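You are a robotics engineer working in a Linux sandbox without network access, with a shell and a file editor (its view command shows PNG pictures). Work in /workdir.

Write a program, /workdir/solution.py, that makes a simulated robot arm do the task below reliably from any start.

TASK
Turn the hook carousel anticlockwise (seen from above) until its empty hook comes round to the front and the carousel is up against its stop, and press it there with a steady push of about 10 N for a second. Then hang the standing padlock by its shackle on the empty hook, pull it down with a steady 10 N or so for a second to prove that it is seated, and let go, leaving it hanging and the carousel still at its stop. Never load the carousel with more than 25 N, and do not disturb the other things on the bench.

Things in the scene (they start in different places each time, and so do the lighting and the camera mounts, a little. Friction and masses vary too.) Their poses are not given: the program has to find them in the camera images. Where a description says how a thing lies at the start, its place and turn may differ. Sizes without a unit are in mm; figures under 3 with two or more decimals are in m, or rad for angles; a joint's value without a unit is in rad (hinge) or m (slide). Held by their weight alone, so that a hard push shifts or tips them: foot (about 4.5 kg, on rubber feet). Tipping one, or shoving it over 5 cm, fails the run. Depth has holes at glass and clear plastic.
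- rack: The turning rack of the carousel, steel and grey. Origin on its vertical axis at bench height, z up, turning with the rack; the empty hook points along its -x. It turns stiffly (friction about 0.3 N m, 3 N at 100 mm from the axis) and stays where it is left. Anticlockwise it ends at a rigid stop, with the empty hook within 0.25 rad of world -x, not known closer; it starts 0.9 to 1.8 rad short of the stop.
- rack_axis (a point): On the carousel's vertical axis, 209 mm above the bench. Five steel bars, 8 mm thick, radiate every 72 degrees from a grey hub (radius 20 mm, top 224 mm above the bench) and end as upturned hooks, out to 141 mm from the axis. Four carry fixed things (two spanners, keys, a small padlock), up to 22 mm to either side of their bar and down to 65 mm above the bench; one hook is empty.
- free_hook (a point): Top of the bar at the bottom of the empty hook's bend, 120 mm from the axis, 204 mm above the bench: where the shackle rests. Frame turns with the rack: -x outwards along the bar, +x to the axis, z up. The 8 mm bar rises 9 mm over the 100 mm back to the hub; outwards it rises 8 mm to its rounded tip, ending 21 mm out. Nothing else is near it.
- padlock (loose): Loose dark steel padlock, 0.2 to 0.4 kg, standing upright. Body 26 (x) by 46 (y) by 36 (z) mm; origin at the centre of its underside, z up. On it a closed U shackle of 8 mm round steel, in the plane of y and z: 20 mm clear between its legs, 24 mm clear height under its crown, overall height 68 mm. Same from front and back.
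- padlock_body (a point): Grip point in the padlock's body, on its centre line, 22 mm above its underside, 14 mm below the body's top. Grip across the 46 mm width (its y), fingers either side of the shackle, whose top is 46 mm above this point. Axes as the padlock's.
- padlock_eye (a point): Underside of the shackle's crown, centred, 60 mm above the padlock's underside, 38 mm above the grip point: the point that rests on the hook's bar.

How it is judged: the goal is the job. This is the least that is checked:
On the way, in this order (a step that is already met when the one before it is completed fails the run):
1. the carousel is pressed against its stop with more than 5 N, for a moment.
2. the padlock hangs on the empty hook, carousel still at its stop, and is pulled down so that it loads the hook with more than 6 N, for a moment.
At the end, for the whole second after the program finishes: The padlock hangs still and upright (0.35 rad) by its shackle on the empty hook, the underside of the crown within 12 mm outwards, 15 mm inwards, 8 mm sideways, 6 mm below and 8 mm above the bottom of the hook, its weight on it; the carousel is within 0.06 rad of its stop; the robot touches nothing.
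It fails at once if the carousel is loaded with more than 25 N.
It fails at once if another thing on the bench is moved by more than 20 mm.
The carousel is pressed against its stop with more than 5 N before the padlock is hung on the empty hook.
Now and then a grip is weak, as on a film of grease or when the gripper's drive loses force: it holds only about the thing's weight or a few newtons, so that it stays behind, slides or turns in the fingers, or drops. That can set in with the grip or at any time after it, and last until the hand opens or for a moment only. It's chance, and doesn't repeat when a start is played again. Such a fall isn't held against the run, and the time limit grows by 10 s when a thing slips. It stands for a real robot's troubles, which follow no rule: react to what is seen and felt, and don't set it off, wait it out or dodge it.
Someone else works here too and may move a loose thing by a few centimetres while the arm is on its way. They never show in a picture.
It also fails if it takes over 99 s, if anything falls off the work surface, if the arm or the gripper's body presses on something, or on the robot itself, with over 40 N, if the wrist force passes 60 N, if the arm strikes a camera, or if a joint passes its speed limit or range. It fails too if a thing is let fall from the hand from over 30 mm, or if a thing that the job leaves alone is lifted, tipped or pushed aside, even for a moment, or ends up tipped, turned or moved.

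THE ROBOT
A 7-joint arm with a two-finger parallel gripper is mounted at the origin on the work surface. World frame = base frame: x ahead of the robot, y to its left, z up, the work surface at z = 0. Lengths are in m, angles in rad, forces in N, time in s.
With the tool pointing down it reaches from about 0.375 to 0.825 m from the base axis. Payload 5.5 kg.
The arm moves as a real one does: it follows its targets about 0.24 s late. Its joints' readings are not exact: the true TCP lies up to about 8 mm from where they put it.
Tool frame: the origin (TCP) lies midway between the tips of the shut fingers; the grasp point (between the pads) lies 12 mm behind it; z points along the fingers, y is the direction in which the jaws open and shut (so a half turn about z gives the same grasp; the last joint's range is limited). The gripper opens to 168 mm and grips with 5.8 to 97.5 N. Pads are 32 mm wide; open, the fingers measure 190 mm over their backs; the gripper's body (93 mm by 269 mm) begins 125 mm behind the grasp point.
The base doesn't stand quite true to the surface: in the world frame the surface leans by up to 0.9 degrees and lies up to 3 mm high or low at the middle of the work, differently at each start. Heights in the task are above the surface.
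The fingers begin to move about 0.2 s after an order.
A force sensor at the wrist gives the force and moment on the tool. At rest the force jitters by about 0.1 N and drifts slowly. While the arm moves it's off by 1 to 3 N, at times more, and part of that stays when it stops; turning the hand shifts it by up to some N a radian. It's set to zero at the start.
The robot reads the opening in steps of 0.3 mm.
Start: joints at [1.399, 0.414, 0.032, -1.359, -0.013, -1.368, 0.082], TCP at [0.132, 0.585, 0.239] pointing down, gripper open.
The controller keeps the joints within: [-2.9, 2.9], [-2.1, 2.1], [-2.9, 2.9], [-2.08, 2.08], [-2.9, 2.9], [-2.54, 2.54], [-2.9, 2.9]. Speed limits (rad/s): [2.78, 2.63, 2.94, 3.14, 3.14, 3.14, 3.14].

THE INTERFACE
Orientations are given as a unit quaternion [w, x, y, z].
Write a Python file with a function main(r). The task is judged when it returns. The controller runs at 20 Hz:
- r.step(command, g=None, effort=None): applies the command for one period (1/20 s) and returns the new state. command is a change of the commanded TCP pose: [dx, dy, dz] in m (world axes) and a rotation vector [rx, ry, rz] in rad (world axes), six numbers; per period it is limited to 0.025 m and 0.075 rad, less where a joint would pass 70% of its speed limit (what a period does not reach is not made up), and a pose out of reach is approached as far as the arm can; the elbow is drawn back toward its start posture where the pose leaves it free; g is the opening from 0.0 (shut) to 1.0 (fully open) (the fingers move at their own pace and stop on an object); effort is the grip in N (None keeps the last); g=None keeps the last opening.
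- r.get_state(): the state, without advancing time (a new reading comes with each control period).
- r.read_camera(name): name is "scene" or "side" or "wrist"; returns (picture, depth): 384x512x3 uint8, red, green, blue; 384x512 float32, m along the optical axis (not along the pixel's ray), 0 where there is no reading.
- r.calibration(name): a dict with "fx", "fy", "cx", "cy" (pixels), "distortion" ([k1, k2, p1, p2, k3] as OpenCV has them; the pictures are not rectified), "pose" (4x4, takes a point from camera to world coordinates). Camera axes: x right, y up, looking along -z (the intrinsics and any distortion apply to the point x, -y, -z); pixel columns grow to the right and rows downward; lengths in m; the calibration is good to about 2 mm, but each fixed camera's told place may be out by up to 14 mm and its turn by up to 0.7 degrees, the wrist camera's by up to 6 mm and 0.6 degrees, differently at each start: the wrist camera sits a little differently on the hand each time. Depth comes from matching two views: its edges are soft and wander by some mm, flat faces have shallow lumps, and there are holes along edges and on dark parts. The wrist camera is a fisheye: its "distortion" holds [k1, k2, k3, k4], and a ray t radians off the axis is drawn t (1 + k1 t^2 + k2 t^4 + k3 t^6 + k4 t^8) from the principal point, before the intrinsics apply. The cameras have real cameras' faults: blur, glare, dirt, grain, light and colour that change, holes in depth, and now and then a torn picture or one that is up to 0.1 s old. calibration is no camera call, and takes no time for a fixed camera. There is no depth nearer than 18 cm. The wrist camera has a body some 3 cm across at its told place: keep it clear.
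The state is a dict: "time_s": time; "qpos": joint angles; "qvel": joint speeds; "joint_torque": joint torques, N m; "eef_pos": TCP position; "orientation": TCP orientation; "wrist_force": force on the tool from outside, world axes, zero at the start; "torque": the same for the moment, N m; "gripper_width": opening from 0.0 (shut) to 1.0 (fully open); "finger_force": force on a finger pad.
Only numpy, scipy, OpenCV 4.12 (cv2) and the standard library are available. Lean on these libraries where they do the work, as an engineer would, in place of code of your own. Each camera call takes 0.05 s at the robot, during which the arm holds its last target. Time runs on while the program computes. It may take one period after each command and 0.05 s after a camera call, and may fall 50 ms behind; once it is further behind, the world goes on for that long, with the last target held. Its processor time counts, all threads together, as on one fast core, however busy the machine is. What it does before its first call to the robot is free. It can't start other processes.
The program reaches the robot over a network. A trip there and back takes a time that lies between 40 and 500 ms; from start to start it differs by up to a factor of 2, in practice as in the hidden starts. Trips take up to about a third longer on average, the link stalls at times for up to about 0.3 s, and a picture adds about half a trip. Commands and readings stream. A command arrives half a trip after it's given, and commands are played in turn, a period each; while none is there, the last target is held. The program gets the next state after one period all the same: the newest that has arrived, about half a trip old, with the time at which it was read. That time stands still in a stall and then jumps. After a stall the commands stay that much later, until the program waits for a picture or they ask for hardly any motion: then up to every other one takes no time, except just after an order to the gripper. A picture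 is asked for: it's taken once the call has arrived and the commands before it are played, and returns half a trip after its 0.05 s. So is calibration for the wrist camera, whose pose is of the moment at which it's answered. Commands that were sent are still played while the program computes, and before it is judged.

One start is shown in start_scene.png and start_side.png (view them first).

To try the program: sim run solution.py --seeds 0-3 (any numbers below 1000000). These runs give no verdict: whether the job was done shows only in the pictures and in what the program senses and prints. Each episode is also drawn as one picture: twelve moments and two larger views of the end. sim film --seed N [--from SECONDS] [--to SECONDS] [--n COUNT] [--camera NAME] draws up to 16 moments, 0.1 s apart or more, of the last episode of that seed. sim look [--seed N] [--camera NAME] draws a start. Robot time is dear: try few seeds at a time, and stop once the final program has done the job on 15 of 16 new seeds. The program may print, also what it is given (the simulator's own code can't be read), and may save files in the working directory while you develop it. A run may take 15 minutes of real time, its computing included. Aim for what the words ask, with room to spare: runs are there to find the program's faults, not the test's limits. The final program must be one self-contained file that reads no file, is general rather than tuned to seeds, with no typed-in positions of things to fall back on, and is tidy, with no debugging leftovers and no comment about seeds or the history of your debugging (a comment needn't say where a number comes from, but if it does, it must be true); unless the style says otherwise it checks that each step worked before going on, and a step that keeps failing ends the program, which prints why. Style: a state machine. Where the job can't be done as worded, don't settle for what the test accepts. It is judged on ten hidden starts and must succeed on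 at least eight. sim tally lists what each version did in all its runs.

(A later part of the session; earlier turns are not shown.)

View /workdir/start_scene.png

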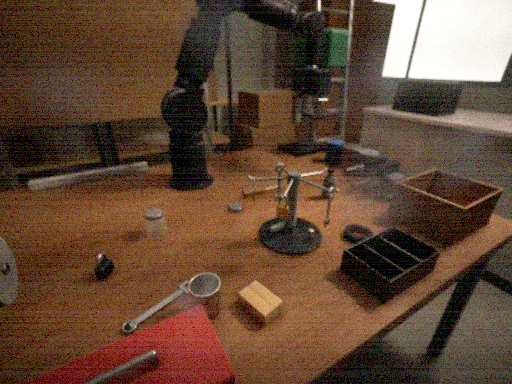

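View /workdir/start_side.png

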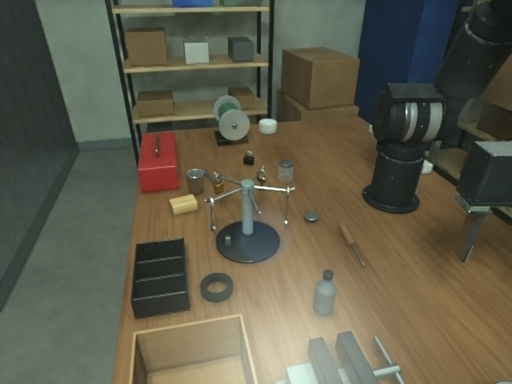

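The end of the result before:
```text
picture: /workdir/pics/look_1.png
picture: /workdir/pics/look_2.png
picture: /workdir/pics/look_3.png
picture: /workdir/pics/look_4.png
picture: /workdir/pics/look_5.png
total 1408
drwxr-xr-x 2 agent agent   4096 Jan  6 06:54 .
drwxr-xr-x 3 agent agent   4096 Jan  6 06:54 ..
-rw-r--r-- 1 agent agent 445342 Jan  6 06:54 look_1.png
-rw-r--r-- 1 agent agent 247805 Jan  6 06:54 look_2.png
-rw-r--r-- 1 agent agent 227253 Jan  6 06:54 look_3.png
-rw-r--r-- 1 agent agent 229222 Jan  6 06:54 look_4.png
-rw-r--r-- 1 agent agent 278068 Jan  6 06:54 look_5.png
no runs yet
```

```bash
cd /workdir; python3 -c "
import cv2,numpy as np
im=[cv2.imread(f'pics/look_{i}.png') for i in range(1,6)]
print([i.shape for i in im])
im.append(im[0]*0)
cv2.imwrite('m.png',np.vstack([np.hstack(im[:3]),np.hstack(im[3:])]))"
```

View /workdir/m.png

```text
[(384, 512, 3), (384, 512, 3), (384, 512, 3), (384, 512, 3), (384, 512, 3)]
```

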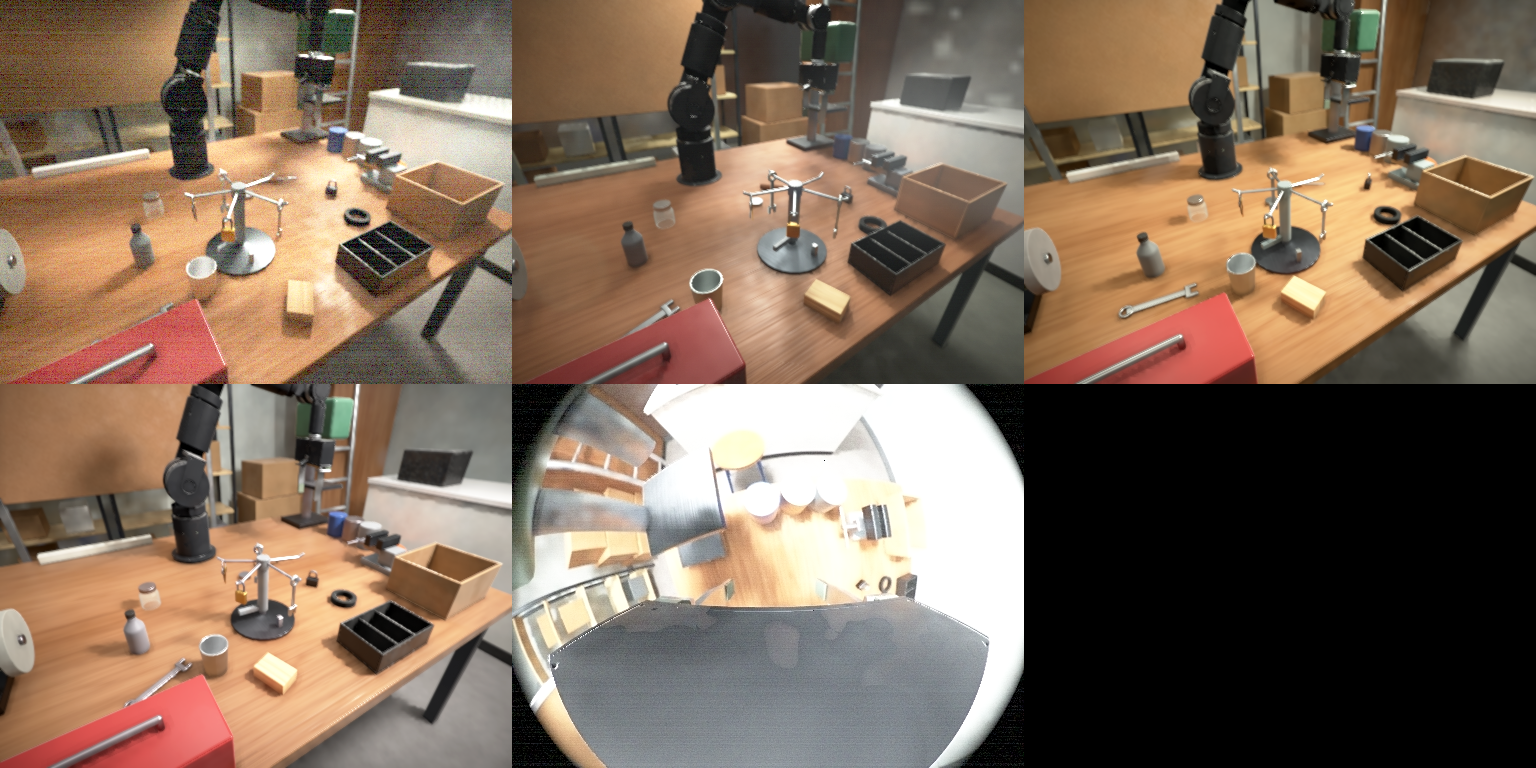

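```bash
cd /workdir; mkdir -p data; cat > cap0.py <<'E'
import numpy as np, pickle, time, os
def main(r):
    out={}
    s=r.get_state(); print(s)
    for n in ("scene","side","wrist"):
        c=r.calibration(n); print(n,c)
        out[n]=(c,[r.read_camera(n) for _ in range(3)])
        print(r.get_state()['time_s'])
    out['s']=s
    k=len(os.listdir('/workdir/data'))
    pickle.dump(out,open(f'/workdir/data/a{k}.pkl','wb'))
E
time sim run cap0.py --seeds 0; ls data
```

```text
seed 0: ran (3.12 s)
  peaks (forces smoothed over 0.04 s; joint_speed as a share of its limit): {'wrist_N': 0.09, 'joint_speed': 0.0}
  printed:
    {'time_s': 0.0, 'qpos': array([ 1.39848671,  0.41455846,  0.03217707, -1.3597442 , -0.01312519,
           -1.36842489,  0.08152461]), 'qvel': array([-1.68732648e-03, -6.87500243e-04, -1.46116237e-03, -5.91640419e-04,
            1.08135450e-03,  3.73254424e-03,  5.24232826e-05]), 'joint_torque': array([-6.26341500e-02, -8.99751986e+01, -3.75939108e+00,  3.51204406e+01,
           -1.74228276e+00, -1.18802187e-01,  6.72696030e-02]), 'eef_pos': array([0.13186674, 0.58506669, 0.23800857]), 'orientation': array([ 2.80166052e-04,  7.80998790e-01,  6.24532363e-01, -3.72698783e-04]), 'wrist_force': array([0., 0., 0.]), 'torque': array([-0.00363986, -0.00235439, -0.00547492]), 'finger_force': 0.0, 'gripper_width': 0.9999761450381679}
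    scene {'fx': 263.6088888888889, 'fy': 263.6088888888889, 'cx': 255.5, 'cy': 191.5, 'distortion': array([-0.0091,  0.0116,  0.    ,  0.    ,  0.    ]), 'pose': array([[ 0.50410834, -0.42879006,  0.74967584,  1.16466197],
           [ 0.86353727,  0.23684009, -0.44520798, -0.32790258],
           [ 0.01334746,  0.87180609,  0.48966926,  0.56235064],
           [ 0.        ,  0.        ,  0.        ,  1.        ]])}
    0.5333
    side {'fx': 351.616, 'fy': 351.616, 'cx': 255.5, 'cy': 191.5, 'distortion': array([-0.05,  0.06,  0.  ,  0.  ,  0.  ]), 'pose': array([[-0.97816248, -0.08596418,  0.18923088,  0.75790983],
           [ 0.20617209, -0.5164921 ,  0.83110106,  0.9898072 ],
           [ 0.02629133,  0.851966  ,  0.52293661,  0.73322399],
           [ 0.        ,  0.        ,  0.        ,  1.        ]])}
    1.1083
    wrist {'fx': 122.0, 'fy': 121.75999999999999, 'cx': 256.3, 'cy': 189.62, 'distortion': array([ 0.1013, -0.0175,  0.    ,  0.    ]), 'pose': array([[ 9.75515561e-01,  2.15916674e-01,  4.18256026e-02,
             1.33260973e-01],
           [-2.19930413e-01,  9.57771066e-01,  1.85216627e-01,
             6.53373075e-01],
           [-6.79938750e-05, -1.89880424e-01,  9.81807221e-01,
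             4.76227116e-01],
           [ 0.00000000e+00,  0.00000000e+00,  0.00000000e+00,
             1.00000000e+00]])}
    1.775
1 run
a0.pkl

real	0m9.149s
user	0m0.046s
sys	0m0.004s
```

```bash
cd /workdir; cat > viz.py <<'E'
import numpy as np, cv2, pickle
def rays(c,fish):
    K=np.array([[c['fx'],0,c['cx']],[0,c['fy'],c['cy']],[0,0,1]])
    u,v=np.meshgrid(np.arange(512.),np.arange(384.))
    p=np.stack([u,v],-1).reshape(-1,1,2)
    d=np.asarray(c['distortion'],float)
    n=(cv2.fisheye.undistortPoints(p,K,d) if fish else cv2.undistortPoints(p,K,d)).reshape(384,512,2)
    return np.dstack([n[...,0],-n[...,1],-np.ones((384,512))])
def cloud(c,d,fish):
    P=rays(c,fish)*d[...,None]
    T=np.asarray(c['pose'])
    return P@T[:3,:3].T+T[:3,3]
def top(P,ok,x0=.2,x1=1.0,y0=-.5,y1=.5,res=.0015,zmax=.25,col=None,ax=(0,1),dot=1):
    Q=P[ok]; m=(Q[:,2]<.3)&(Q[:,2]>-.05)
    Q=Q[m]
    C=cv2.applyColorMap(np.clip((Q[:,2]+.02)/(zmax+.02)*255,0,255).astype(np.uint8)[:,None],cv2.COLORMAP_TURBO)[:,0] if col is None else col[ok][m][:,::-1]
    o=np.argsort(Q[:,2]);Q=Q[o];C=C[o]
    W=int((x1-x0)/res);H=int((y1-y0)/res)
    im=np.zeros((H,W,3),np.uint8)
    i=((y1-Q[:,ax[1]])/res).astype(int);j=((Q[:,ax[0]]-x0)/res).astype(int)
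    for a in range(dot):
      for b in range(dot):
        k=(i+a>=0)&(i+a<H)&(j+b>=0)&(j+b<W)
        im[i[k]+a,j[k]+b]=C[k]
    return im
def dimg(d,lo=.2,hi=1.5):
    im=cv2.applyColorMap(np.clip((d-lo)/(hi-lo)*255,0,255).astype(np.uint8),cv2.COLORMAP_TURBO);im[d==0]=0
    return im
E
python3 -c "
from viz import *
o=pickle.load(open('data/a0.pkl','rb'))
a=[];b=[]
for n in ('scene','side','wrist'):
    c,f=o[n];im,d=f[0]
    a.append(np.vstack([im[...,::-1],dimg(d)]))
    b.append(top(cloud(c,d,n=='wrist'),d>0,dot=2))
cv2.imwrite('m.png',np.hstack(a));cv2.imwrite('m2.png',np.hstack(b))
"
```

View /workdir/m.png

View /workdir/m2.png

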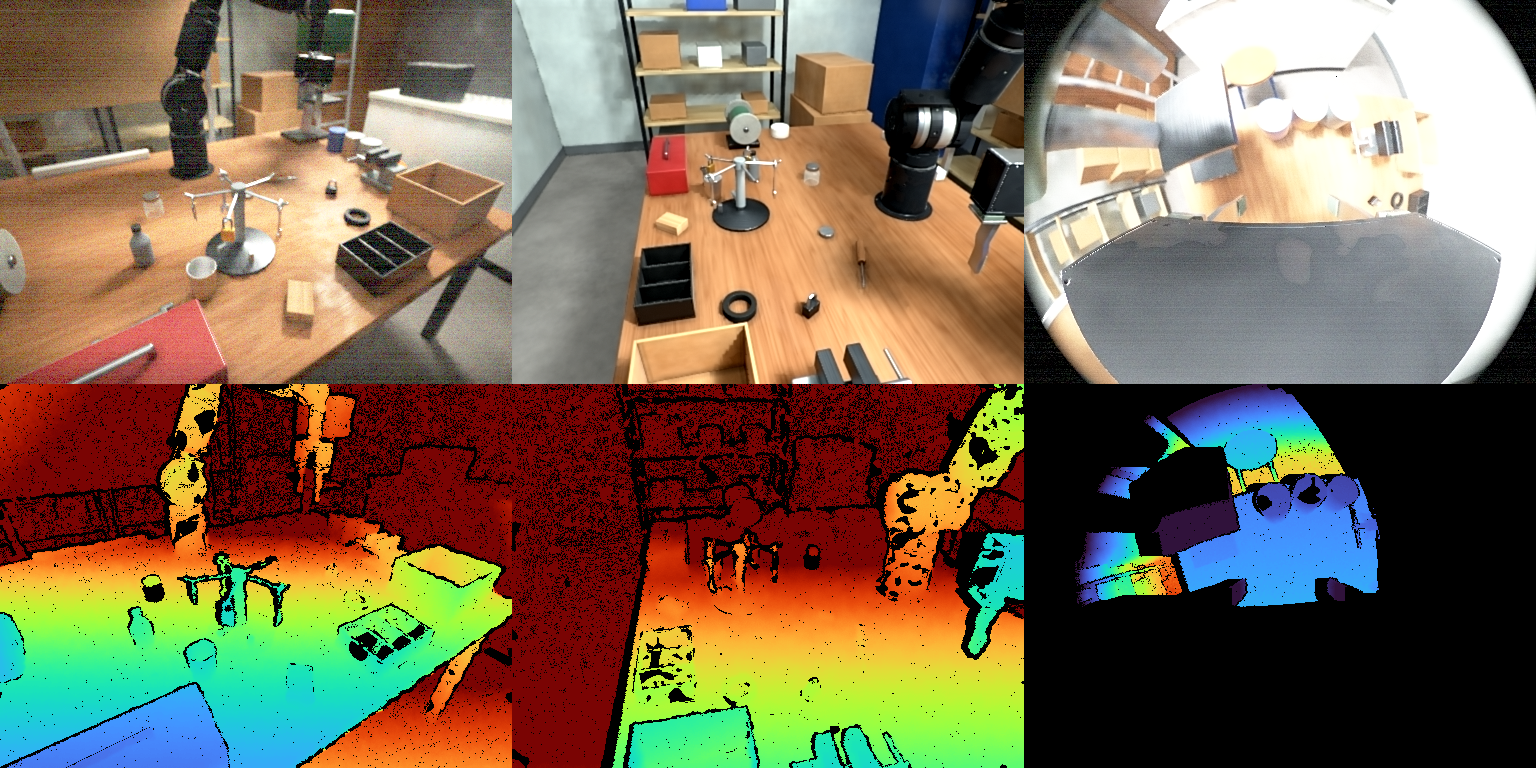

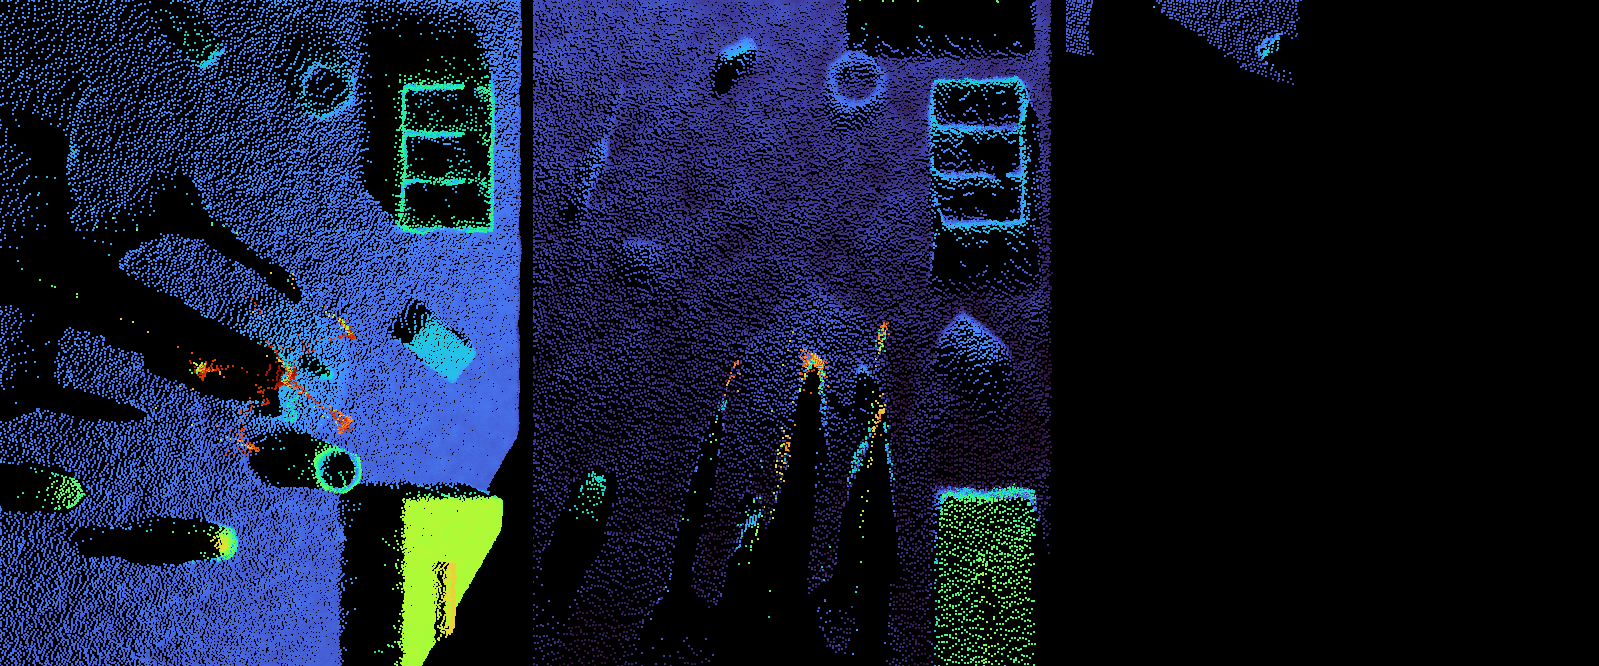

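```bash
cd /workdir; for s in 4 5 6 7 8 9 10 11 12 13 14 15; do sim look --seed $s --camera side; done >/dev/null; python3 -c "
import cv2,numpy as np
im=[cv2.imread(f'pics/look_{i}.png') for i in range(6,18)]
cv2.imwrite('m.png',np.vstack([np.hstack(im[i:i+4]) for i in (0,4,8)]))"
```

View /workdir/m.png

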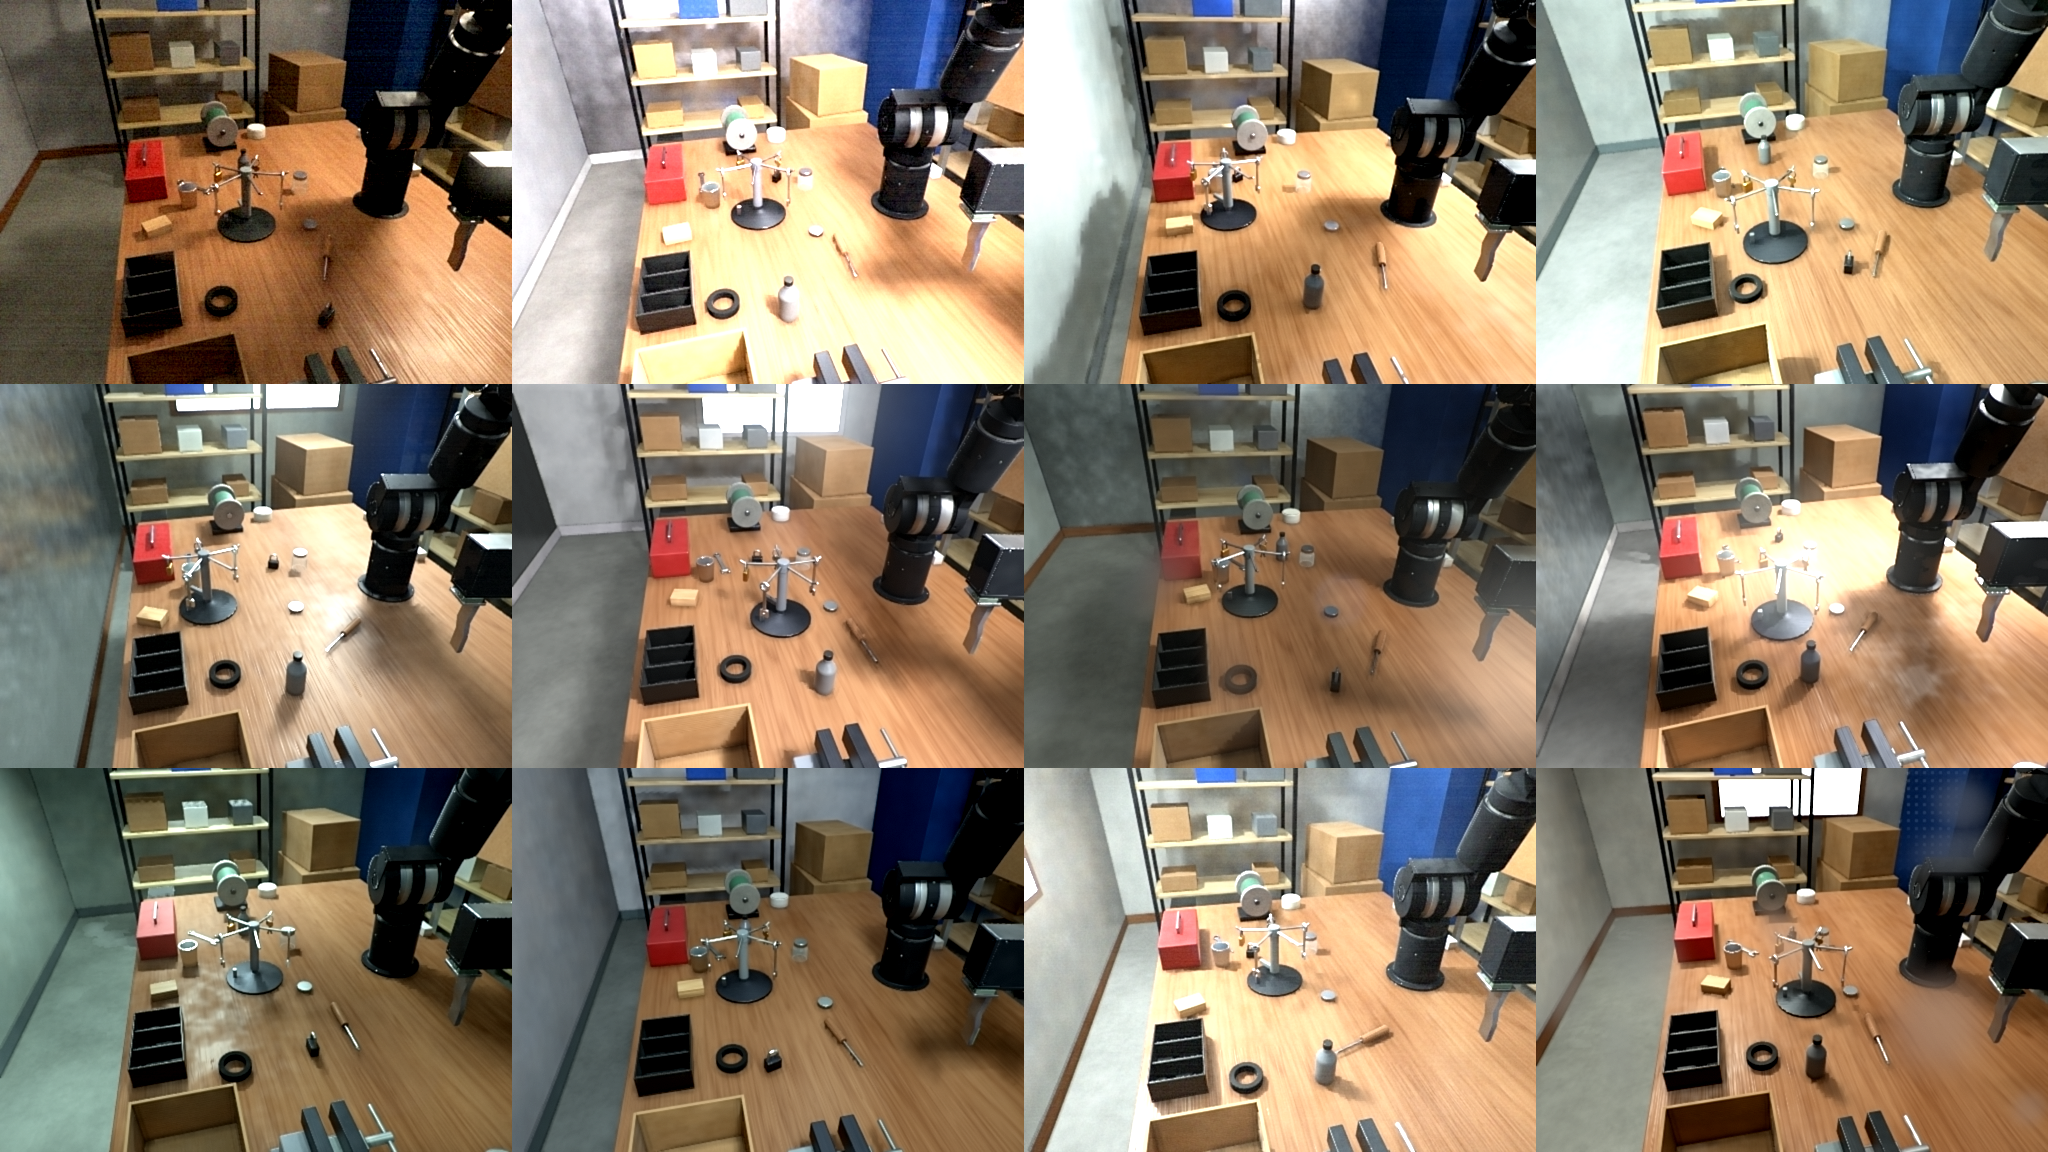

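```bash
cd /workdir; cat > cap1.py <<'E'
import numpy as np, pickle, time, os, cv2
from scipy.spatial.transform import Rotation as R
from scipy import ndimage as ni
exec(open('/workdir/viz.py').read())
def down(yaw): return R.from_euler('z',yaw)*R.from_euler('x',np.pi)
class A:
    def __init__(s,r):
        s.r=r; s.s=r.get_state(); s.p=s.s['eef_pos'].copy(); s.R=R.from_quat(s.s['orientation'],scalar_first=True); s.log=[]
    def step(s,p=None,Rr=None,g=None,e=None):
        p=s.p if p is None else p; Rr=s.R if Rr is None else Rr
        s.s=s.r.step(np.r_[p-s.p,(Rr*s.R.inv()).as_rotvec()],g,e); s.p=np.array(p); s.R=Rr
        s.log.append((s.p.copy(),s.R.as_quat(),s.s))
    def move(s,p,Rr=None,v=.3,w=1.0):
        p=np.array(p);Rr=s.R if Rr is None else Rr
        p0,R0=s.p,s.R; rv=(Rr*R0.inv()).as_rotvec()
        n=int(max(np.linalg.norm(p-p0)/v,np.linalg.norm(rv)/w,.3)*20*1.3)+1
        for i in range(1,n+1):
            u=i/n;u=u*u*(3-2*u)
            s.step(p0+(p-p0)*u,R.from_rotvec(rv*u)*R0)
    def wait(s,t,g=None,e=None):
        for i in range(int(t*20)): s.step(g=g,e=e)
def main(r):
    out={}
    for n in ("scene","side"):
        out[n]=(r.calibration(n),[r.read_camera(n) for _ in range(2)])
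    c,f=out['scene'];d=f[0][1];P=cloud(c,d,False)[d>0]
    Q=P[(P[:,2]>.17)&(P[:,2]<.26)&(abs(P[:,1])<.3)&(P[:,0]>.35)&(P[:,0]<.9)]
    H,xe,ye=np.histogram2d(Q[:,0],Q[:,1],[np.arange(.35,.9,.005),np.arange(-.3,.3,.005)])
    i,j=np.unravel_index(ni.gaussian_filter(H,3).argmax(),H.shape);cx,cy=xe[i],ye[j];print(cx,cy)
    a=A(r);out['w']=[]
    def snap():
        a.wait(.6);f=r.read_camera('wrist');c=r.calibration('wrist');a.step();out['w'].append((c,f,a.s));print(a.s['time_s'],a.s['eef_pos']-a.p,a.s['qpos'].round(2),a.s['wrist_force'].round(1))
    a.move([.2,.55,.30])
    a.move([.42,.33,.27],down(.3));snap()
    a.move([cx-.16,cy+.03,.27],down(0));snap()
    a.wait(.1,g=0)
    a.move([cx-.09,cy,.26],down(0));snap()
    a.move([.42,-.33,.27],down(-.3));snap()
    out['log']=a.log
    k=len(os.listdir('/workdir/data'))
    pickle.dump(out,open(f'/workdir/data/a{k}.pkl','wb'))
E
time sim run cap1.py --seeds 4-6; ls data
```

```text
seed 4: ran (10.49 s)
  peaks (forces smoothed over 0.04 s; joint_speed as a share of its limit): {'wrist_N': 2.67, 'joint_speed': 0.25}
  printed:
    0.5500000000000002 -0.009999999999999731
    3.275 [-0.00022224  0.00057346  0.00016079] [ 0.9   0.32 -0.21 -1.43  0.07 -1.39  0.39] [0.3 0.4 0.1]
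    5.4917 [0.00034522 0.00048295 0.00053496] [ 0.53  0.05 -0.36 -1.75  0.02 -1.34  0.16] [0.3 0.7 0. ]
    6.8583 [0.00047079 0.00147412 0.00049908] [ 0.32  0.19 -0.29 -1.63  0.06 -1.33  0.02] [0.1 0.5 0.1]
    9.125 [ 1.72526281e-03 -7.40014869e-05  1.11597062e-03] [-0.38  0.34 -0.27 -1.41  0.09 -1.39 -0.36] [0.3 0.1 0.6]
seed 5: ran (11.35 s)
  peaks (forces smoothed over 0.04 s; joint_speed as a share of its limit): {'wrist_N': 2.62, 'joint_speed': 0.23}
  printed:
    0.5550000000000002 -0.0949999999999998
    3.675 [-3.63315961e-05  4.23815697e-04  4.73064184e-04] [ 0.9   0.32 -0.21 -1.43  0.07 -1.39  0.39] [ 0.1  0.2 -0.3]
    6.4083 [0.00063126 0.00051383 0.00045619] [ 0.33  0.08 -0.39 -1.73  0.03 -1.34 -0.07] [ 0.5 -0.3 -0.1]
    7.9 [0.00081146 0.00071552 0.00025295] [ 0.13  0.22 -0.29 -1.59  0.07 -1.34 -0.17] [ 0.6  0.1 -0. ]
    9.9333 [ 0.00141878 -0.00012331  0.00113163] [-0.39  0.34 -0.26 -1.42  0.09 -1.39 -0.36] [0.3 0.  0. ]
seed 6: ran (11.07 s)
  peaks (forces smoothed over 0.04 s; joint_speed as a share of its limit): {'wrist_N': 2.56, 'joint_speed': 0.22}
  printed:
    0.7000000000000003 -0.11999999999999983
    3.3667 [-0.00016887  0.00048977 -0.00011038] [ 0.9   0.32 -0.21 -1.43  0.07 -1.39  0.39] [-0.1  0.1  0.5]
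    6.1583 [0.00122788 0.00047495 0.00047623] [ 0.08  0.36 -0.23 -1.39  0.08 -1.4  -0.15] [ 0.  -0.1  0.1]
    7.55 [0.00037391 0.00049952 0.00044167] [-0.06  0.49 -0.1  -1.21  0.05 -1.45 -0.16] [ 0.1 -0.6 -0.1]
    9.6917 [0.00034198 0.00053081 0.00018203] [-0.45  0.32 -0.19 -1.44  0.06 -1.39 -0.33] [ 0.2 -0.6  0. ]
seed 4 drawn, picture: /workdir/pics/film_4_4.png
seed 5 drawn, picture: /workdir/pics/film_4_5.png
seed 6 drawn, picture: /workdir/pics/film_4_6.png
3 run
a0.pkl
a1.pkl
a2.pkl
a3.pkl

real	0m16.139s
user	0m0.040s
sys	0m0.008s
```

```bash
cd /workdir; python3 -c "
from viz import *
a=[];b=[]
for k in (1,2,3):
  o=pickle.load(open(f'data/a{k}.pkl','rb'))
  a.append(np.hstack([cv2.resize(f[0][60:240,136:376,::-1],None,fx=2,fy=2,interpolation=cv2.INTER_CUBIC) for c,f,s in o['w']]))
  b.append(np.hstack([cv2.resize(dimg(f[1],.2,.6)[60:240,136:376],None,fx=2,fy=2,interpolation=0) for c,f,s in o['w']]))
cv2.imwrite('m.png',np.vstack(a));cv2.imwrite('m2.png',np.vstack(b))
"
```

View /workdir/m.png

View /workdir/m2.png

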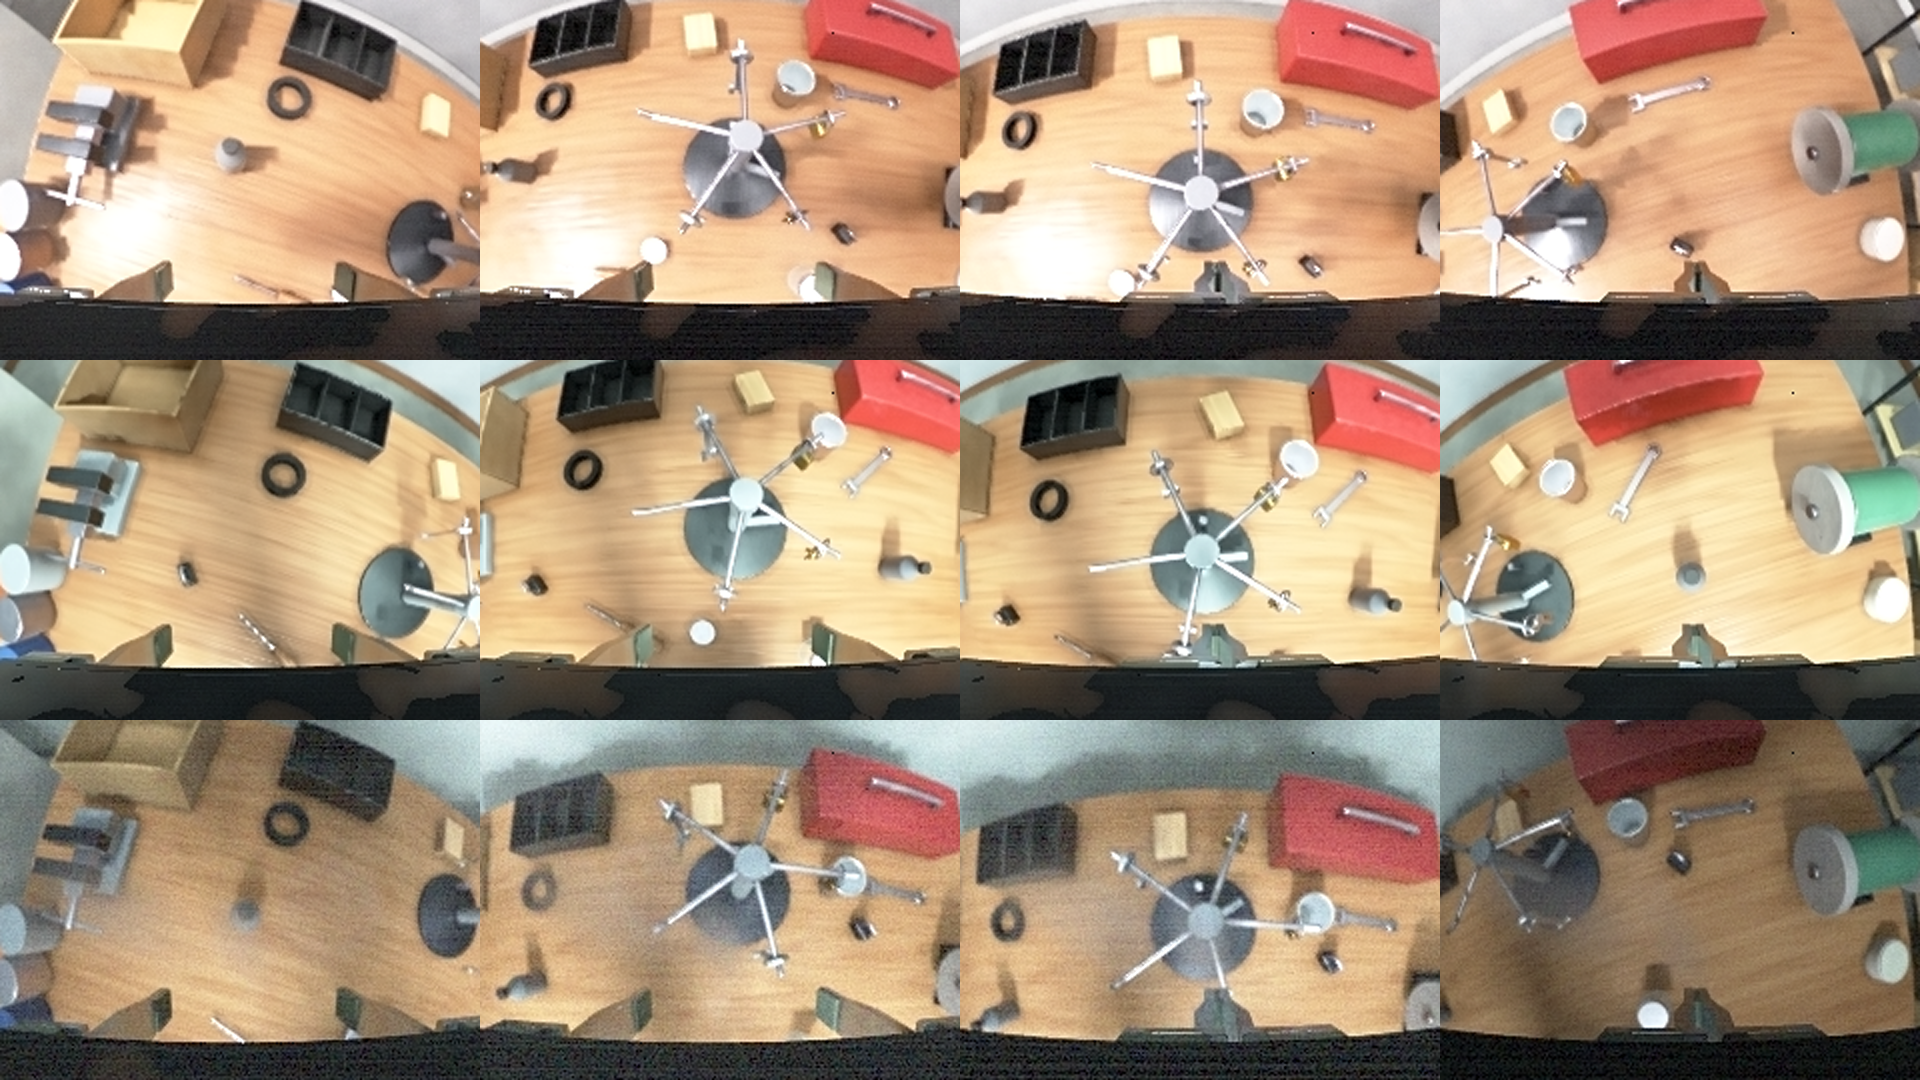

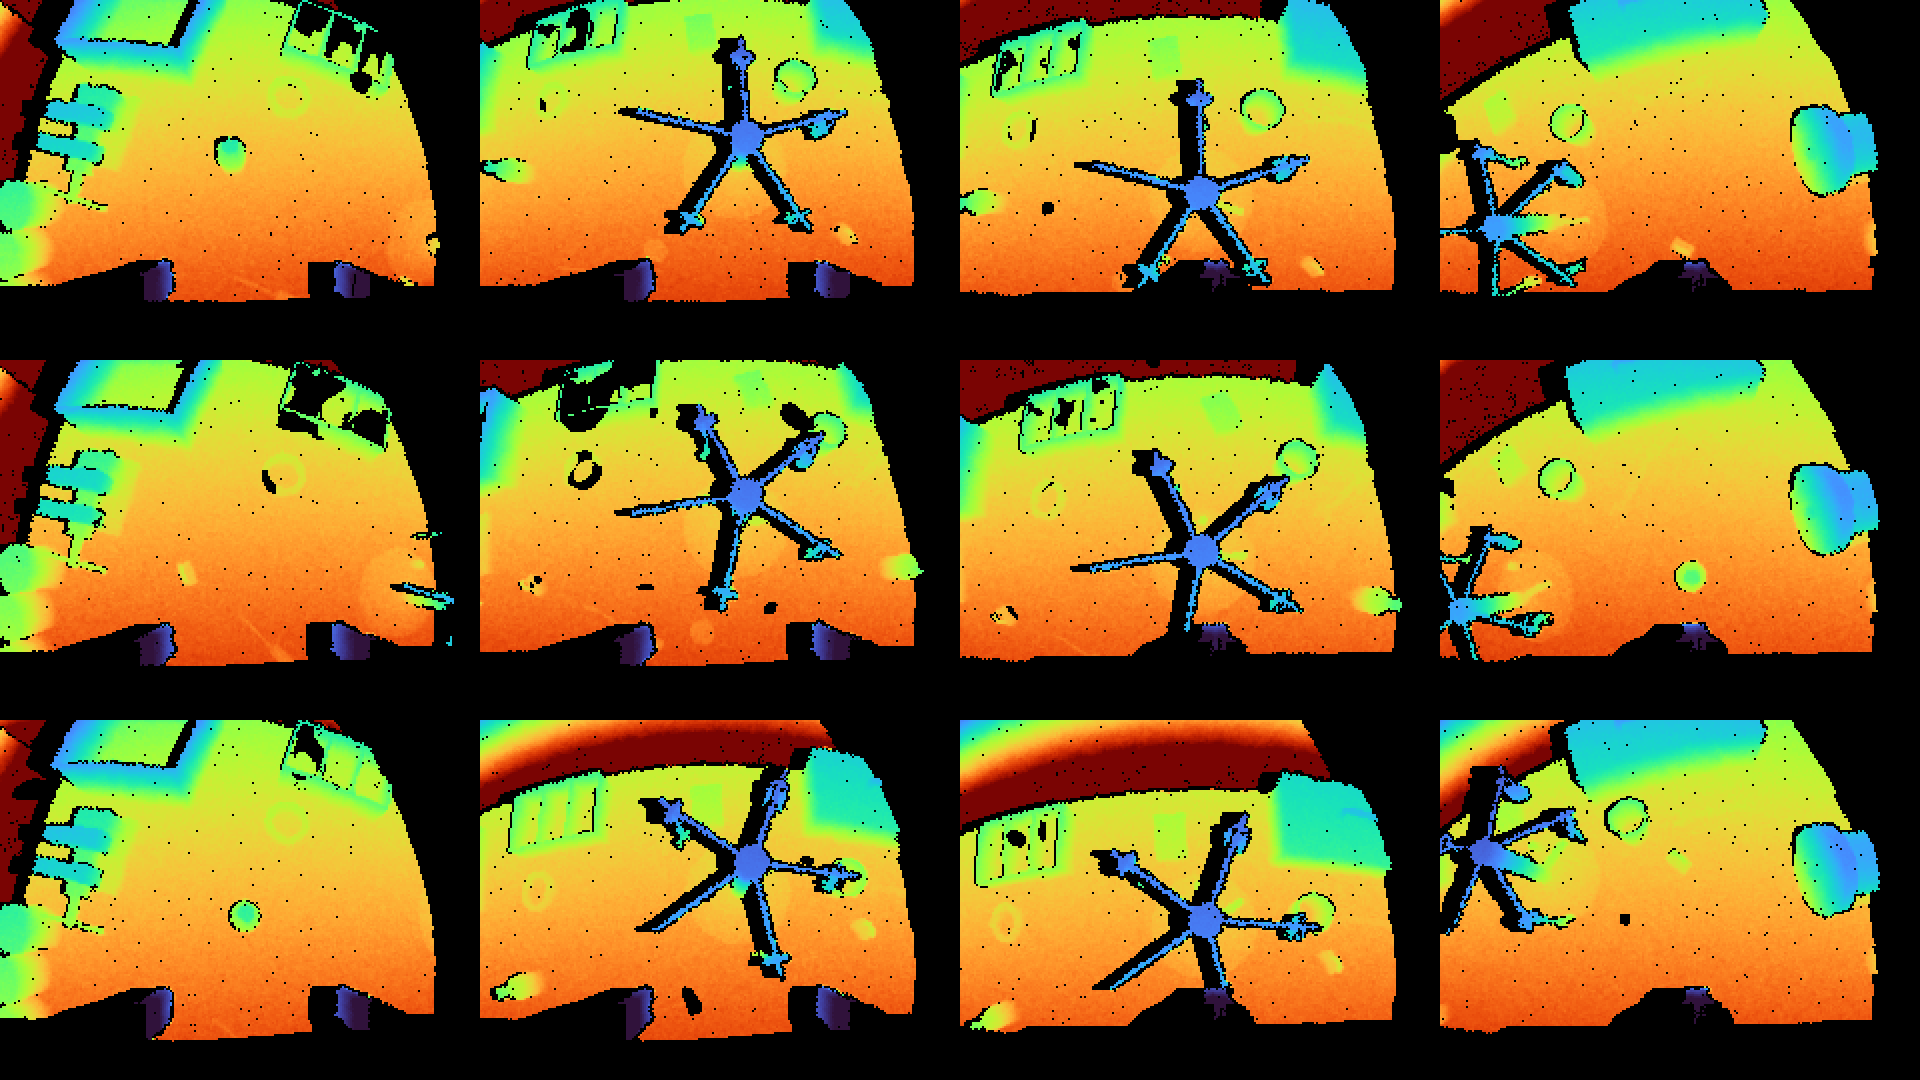

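```bash
cd /workdir; cat > an1.py <<'E'
from viz import *
from scipy.spatial.transform import Rotation as R
from scipy import ndimage as ni
from scipy.optimize import least_squares
np.set_printoptions(precision=4,suppress=True)
def plane(P):
    Q=P[(abs(P[:,2])<.04)&(P[:,0]>.2)&(P[:,0]<.9)&(abs(P[:,1])<.6)]
    m=np.ones(len(Q),bool);A=np.c_[Q[:,0]-.55,Q[:,1],np.ones(len(Q))]
    for t in (.02,.01,.006,.004,.004):
        c=np.linalg.lstsq(A[m],Q[m,2],rcond=None)[0];m=abs(A@c-Q[:,2])<t
    return c,np.std((A@c-Q[:,2])[m])
rows=[];rows2=[]
for k in (1,2,3):
  o=pickle.load(open(f'data/a{k}.pkl','rb'))
  for n in('scene','side'):
    c,f=o[n];print(n,plane(cloud(c,f[0][1],False)[f[0][1]>0]))
  ims=[];im2=[]
  for i,(c,f,s) in enumerate(o['w']):
    P=cloud(c,f[1],True);ok=f[1]>0
    Rt=R.from_quat(s['orientation'],scalar_first=True).as_matrix()
    print(k,i,plane(P[ok]),'cam in tool',Rt.T@(c['pose'][:3,3]-s['eef_pos']),R.from_matrix(Rt.T@c['pose'][:3,:3]).as_euler('xyz',degrees=True))
    if i in(1,2):
        Q=P[ok];Q=Q[(Q[:,2]>.215)&(Q[:,2]<.24)&(abs(Q[:,1])<.25)];m=np.median(Q,0)
        for _ in range(4): m=Q[np.linalg.norm(Q[:,:2]-m[:2],axis=1)<.024].mean(0)
        print('hub',m)
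        Z=P.copy();Z[...,2]=(Z[...,2]-.16)*3
        ims.append(top(Z,ok,m[0]-.16,m[0]+.16,m[1]-.16,m[1]+.16,.0007,dot=3)[:450,:450])
    if i in (0,2):
        T=(P-s['eef_pos'])@Rt
        T2=T[...,[1,2,0]]*[1,-1,1];T2[...,2]=T2[...,2]*4+.1
        im2.append(np.vstack([top(T2,ok&(T[...,2]<.02),-.11,.11,-.02,.07,.0003,dot=4),top(T[...,[1,0,2]]*[1,1,-4]+[0,0,.02],ok&(T[...,2]<.02),-.11,.11,-.03,.03,.0003,dot=4)]))
  rows.append(np.vstack(ims));rows2.append(np.hstack(im2))
cv2.imwrite('m.png',np.hstack(rows));cv2.imwrite('m2.png',np.vstack(rows2))
E
python3 an1.py
```

View /workdir/m.png

View /workdir/m2.png

```text
scene (array([-0.0058,  0.0081, -0.0003]), np.float64(0.0017690943557593691))
side (array([ 0.0044,  0.0194, -0.0032]), np.float64(0.002015896216025268))
1 0 (array([0.0109, 0.0196, 0.0013]), np.float64(0.001977455029838389)) cam in tool [ 0.0668 -0.0138 -0.2377] [169.0508   0.0017  89.9907]
1 1 (array([0.0109, 0.0091, 0.0023]), np.float64(0.0019727155951791827)) cam in tool [ 0.0669 -0.0138 -0.2377] [169.0437  -0.0018  89.997 ]
hub [ 0.552  -0.0785  0.2241]
1 2 (array([0.0085, 0.0068, 0.0004]), np.float64(0.00196473037146945)) cam in tool [ 0.0667 -0.0139 -0.2379] [169.0753  -0.0208  89.9794]
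hub [ 0.5555 -0.0801  0.2229]
1 3 (array([0.0096, 0.0032, 0.0004]), np.float64(0.001984190486639871)) cam in tool [ 0.0672 -0.0139 -0.2378] [169.0757   0.0002  89.9724]
scene (array([-0.0152, -0.0016,  0.0154]), np.float64(0.001752350927447337))
side (array([-0.0142,  0.0035, -0.0056]), np.float64(0.0020153620707609563))
2 0 (array([-0.0023,  0.0039,  0.0007]), np.float64(0.0019698805850982205)) cam in tool [ 0.0668 -0.0139 -0.2375] [169.0351   0.0176  89.9893]
2 1 (array([-0.001 , -0.0018,  0.0023]), np.float64(0.001987268447110126)) cam in tool [ 0.0668 -0.0138 -0.2379] [169.0661   0.001   89.9972]
hub [0.5484 0.007  0.2255]
2 2 (array([-0.0023, -0.0027,  0.0013]), np.float64(0.0019631175452006757)) cam in tool [ 0.0666 -0.0139 -0.2379] [169.0731  -0.0377  90.0145]
hub [0.5512 0.0062 0.2247]
2 3 (array([-0.0022, -0.0087,  0.0012]), np.float64(0.001980652582231966)) cam in tool [ 0.0671 -0.0138 -0.2377] [169.0567   0.0047  89.9794]
scene (array([-0.006 ,  0.004 ,  0.0087]), np.float64(0.0017673319276843554))
side (array([-0.0009,  0.0016,  0.007 ]), np.float64(0.0020293438385693076))
3 0 (array([-0.0037,  0.0115,  0.009 ]), np.float64(0.0019535088402280114)) cam in tool [ 0.0668 -0.0138 -0.2375] [169.0385   0.0143  89.9909]
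3 1 (array([-0.0022,  0.0026,  0.0112]), np.float64(0.001981267478966385)) cam in tool [ 0.0672 -0.0139 -0.2378] [169.0715   0.0055  89.9788]
hub [ 0.6883 -0.1083  0.2326]
3 2 (array([-0.0033,  0.003 ,  0.0091]), np.float64(0.0019638149094613195)) cam in tool [ 0.0666 -0.0139 -0.238 ] [169.0758  -0.0004  89.983 ]
hub [ 0.6907 -0.1096  0.2308]
3 3 (array([-0.005 , -0.0011,  0.0095]), np.float64(0.001964274403602135)) cam in tool [ 0.0668 -0.0138 -0.2378] [169.0694  -0.0062  89.9846]
```

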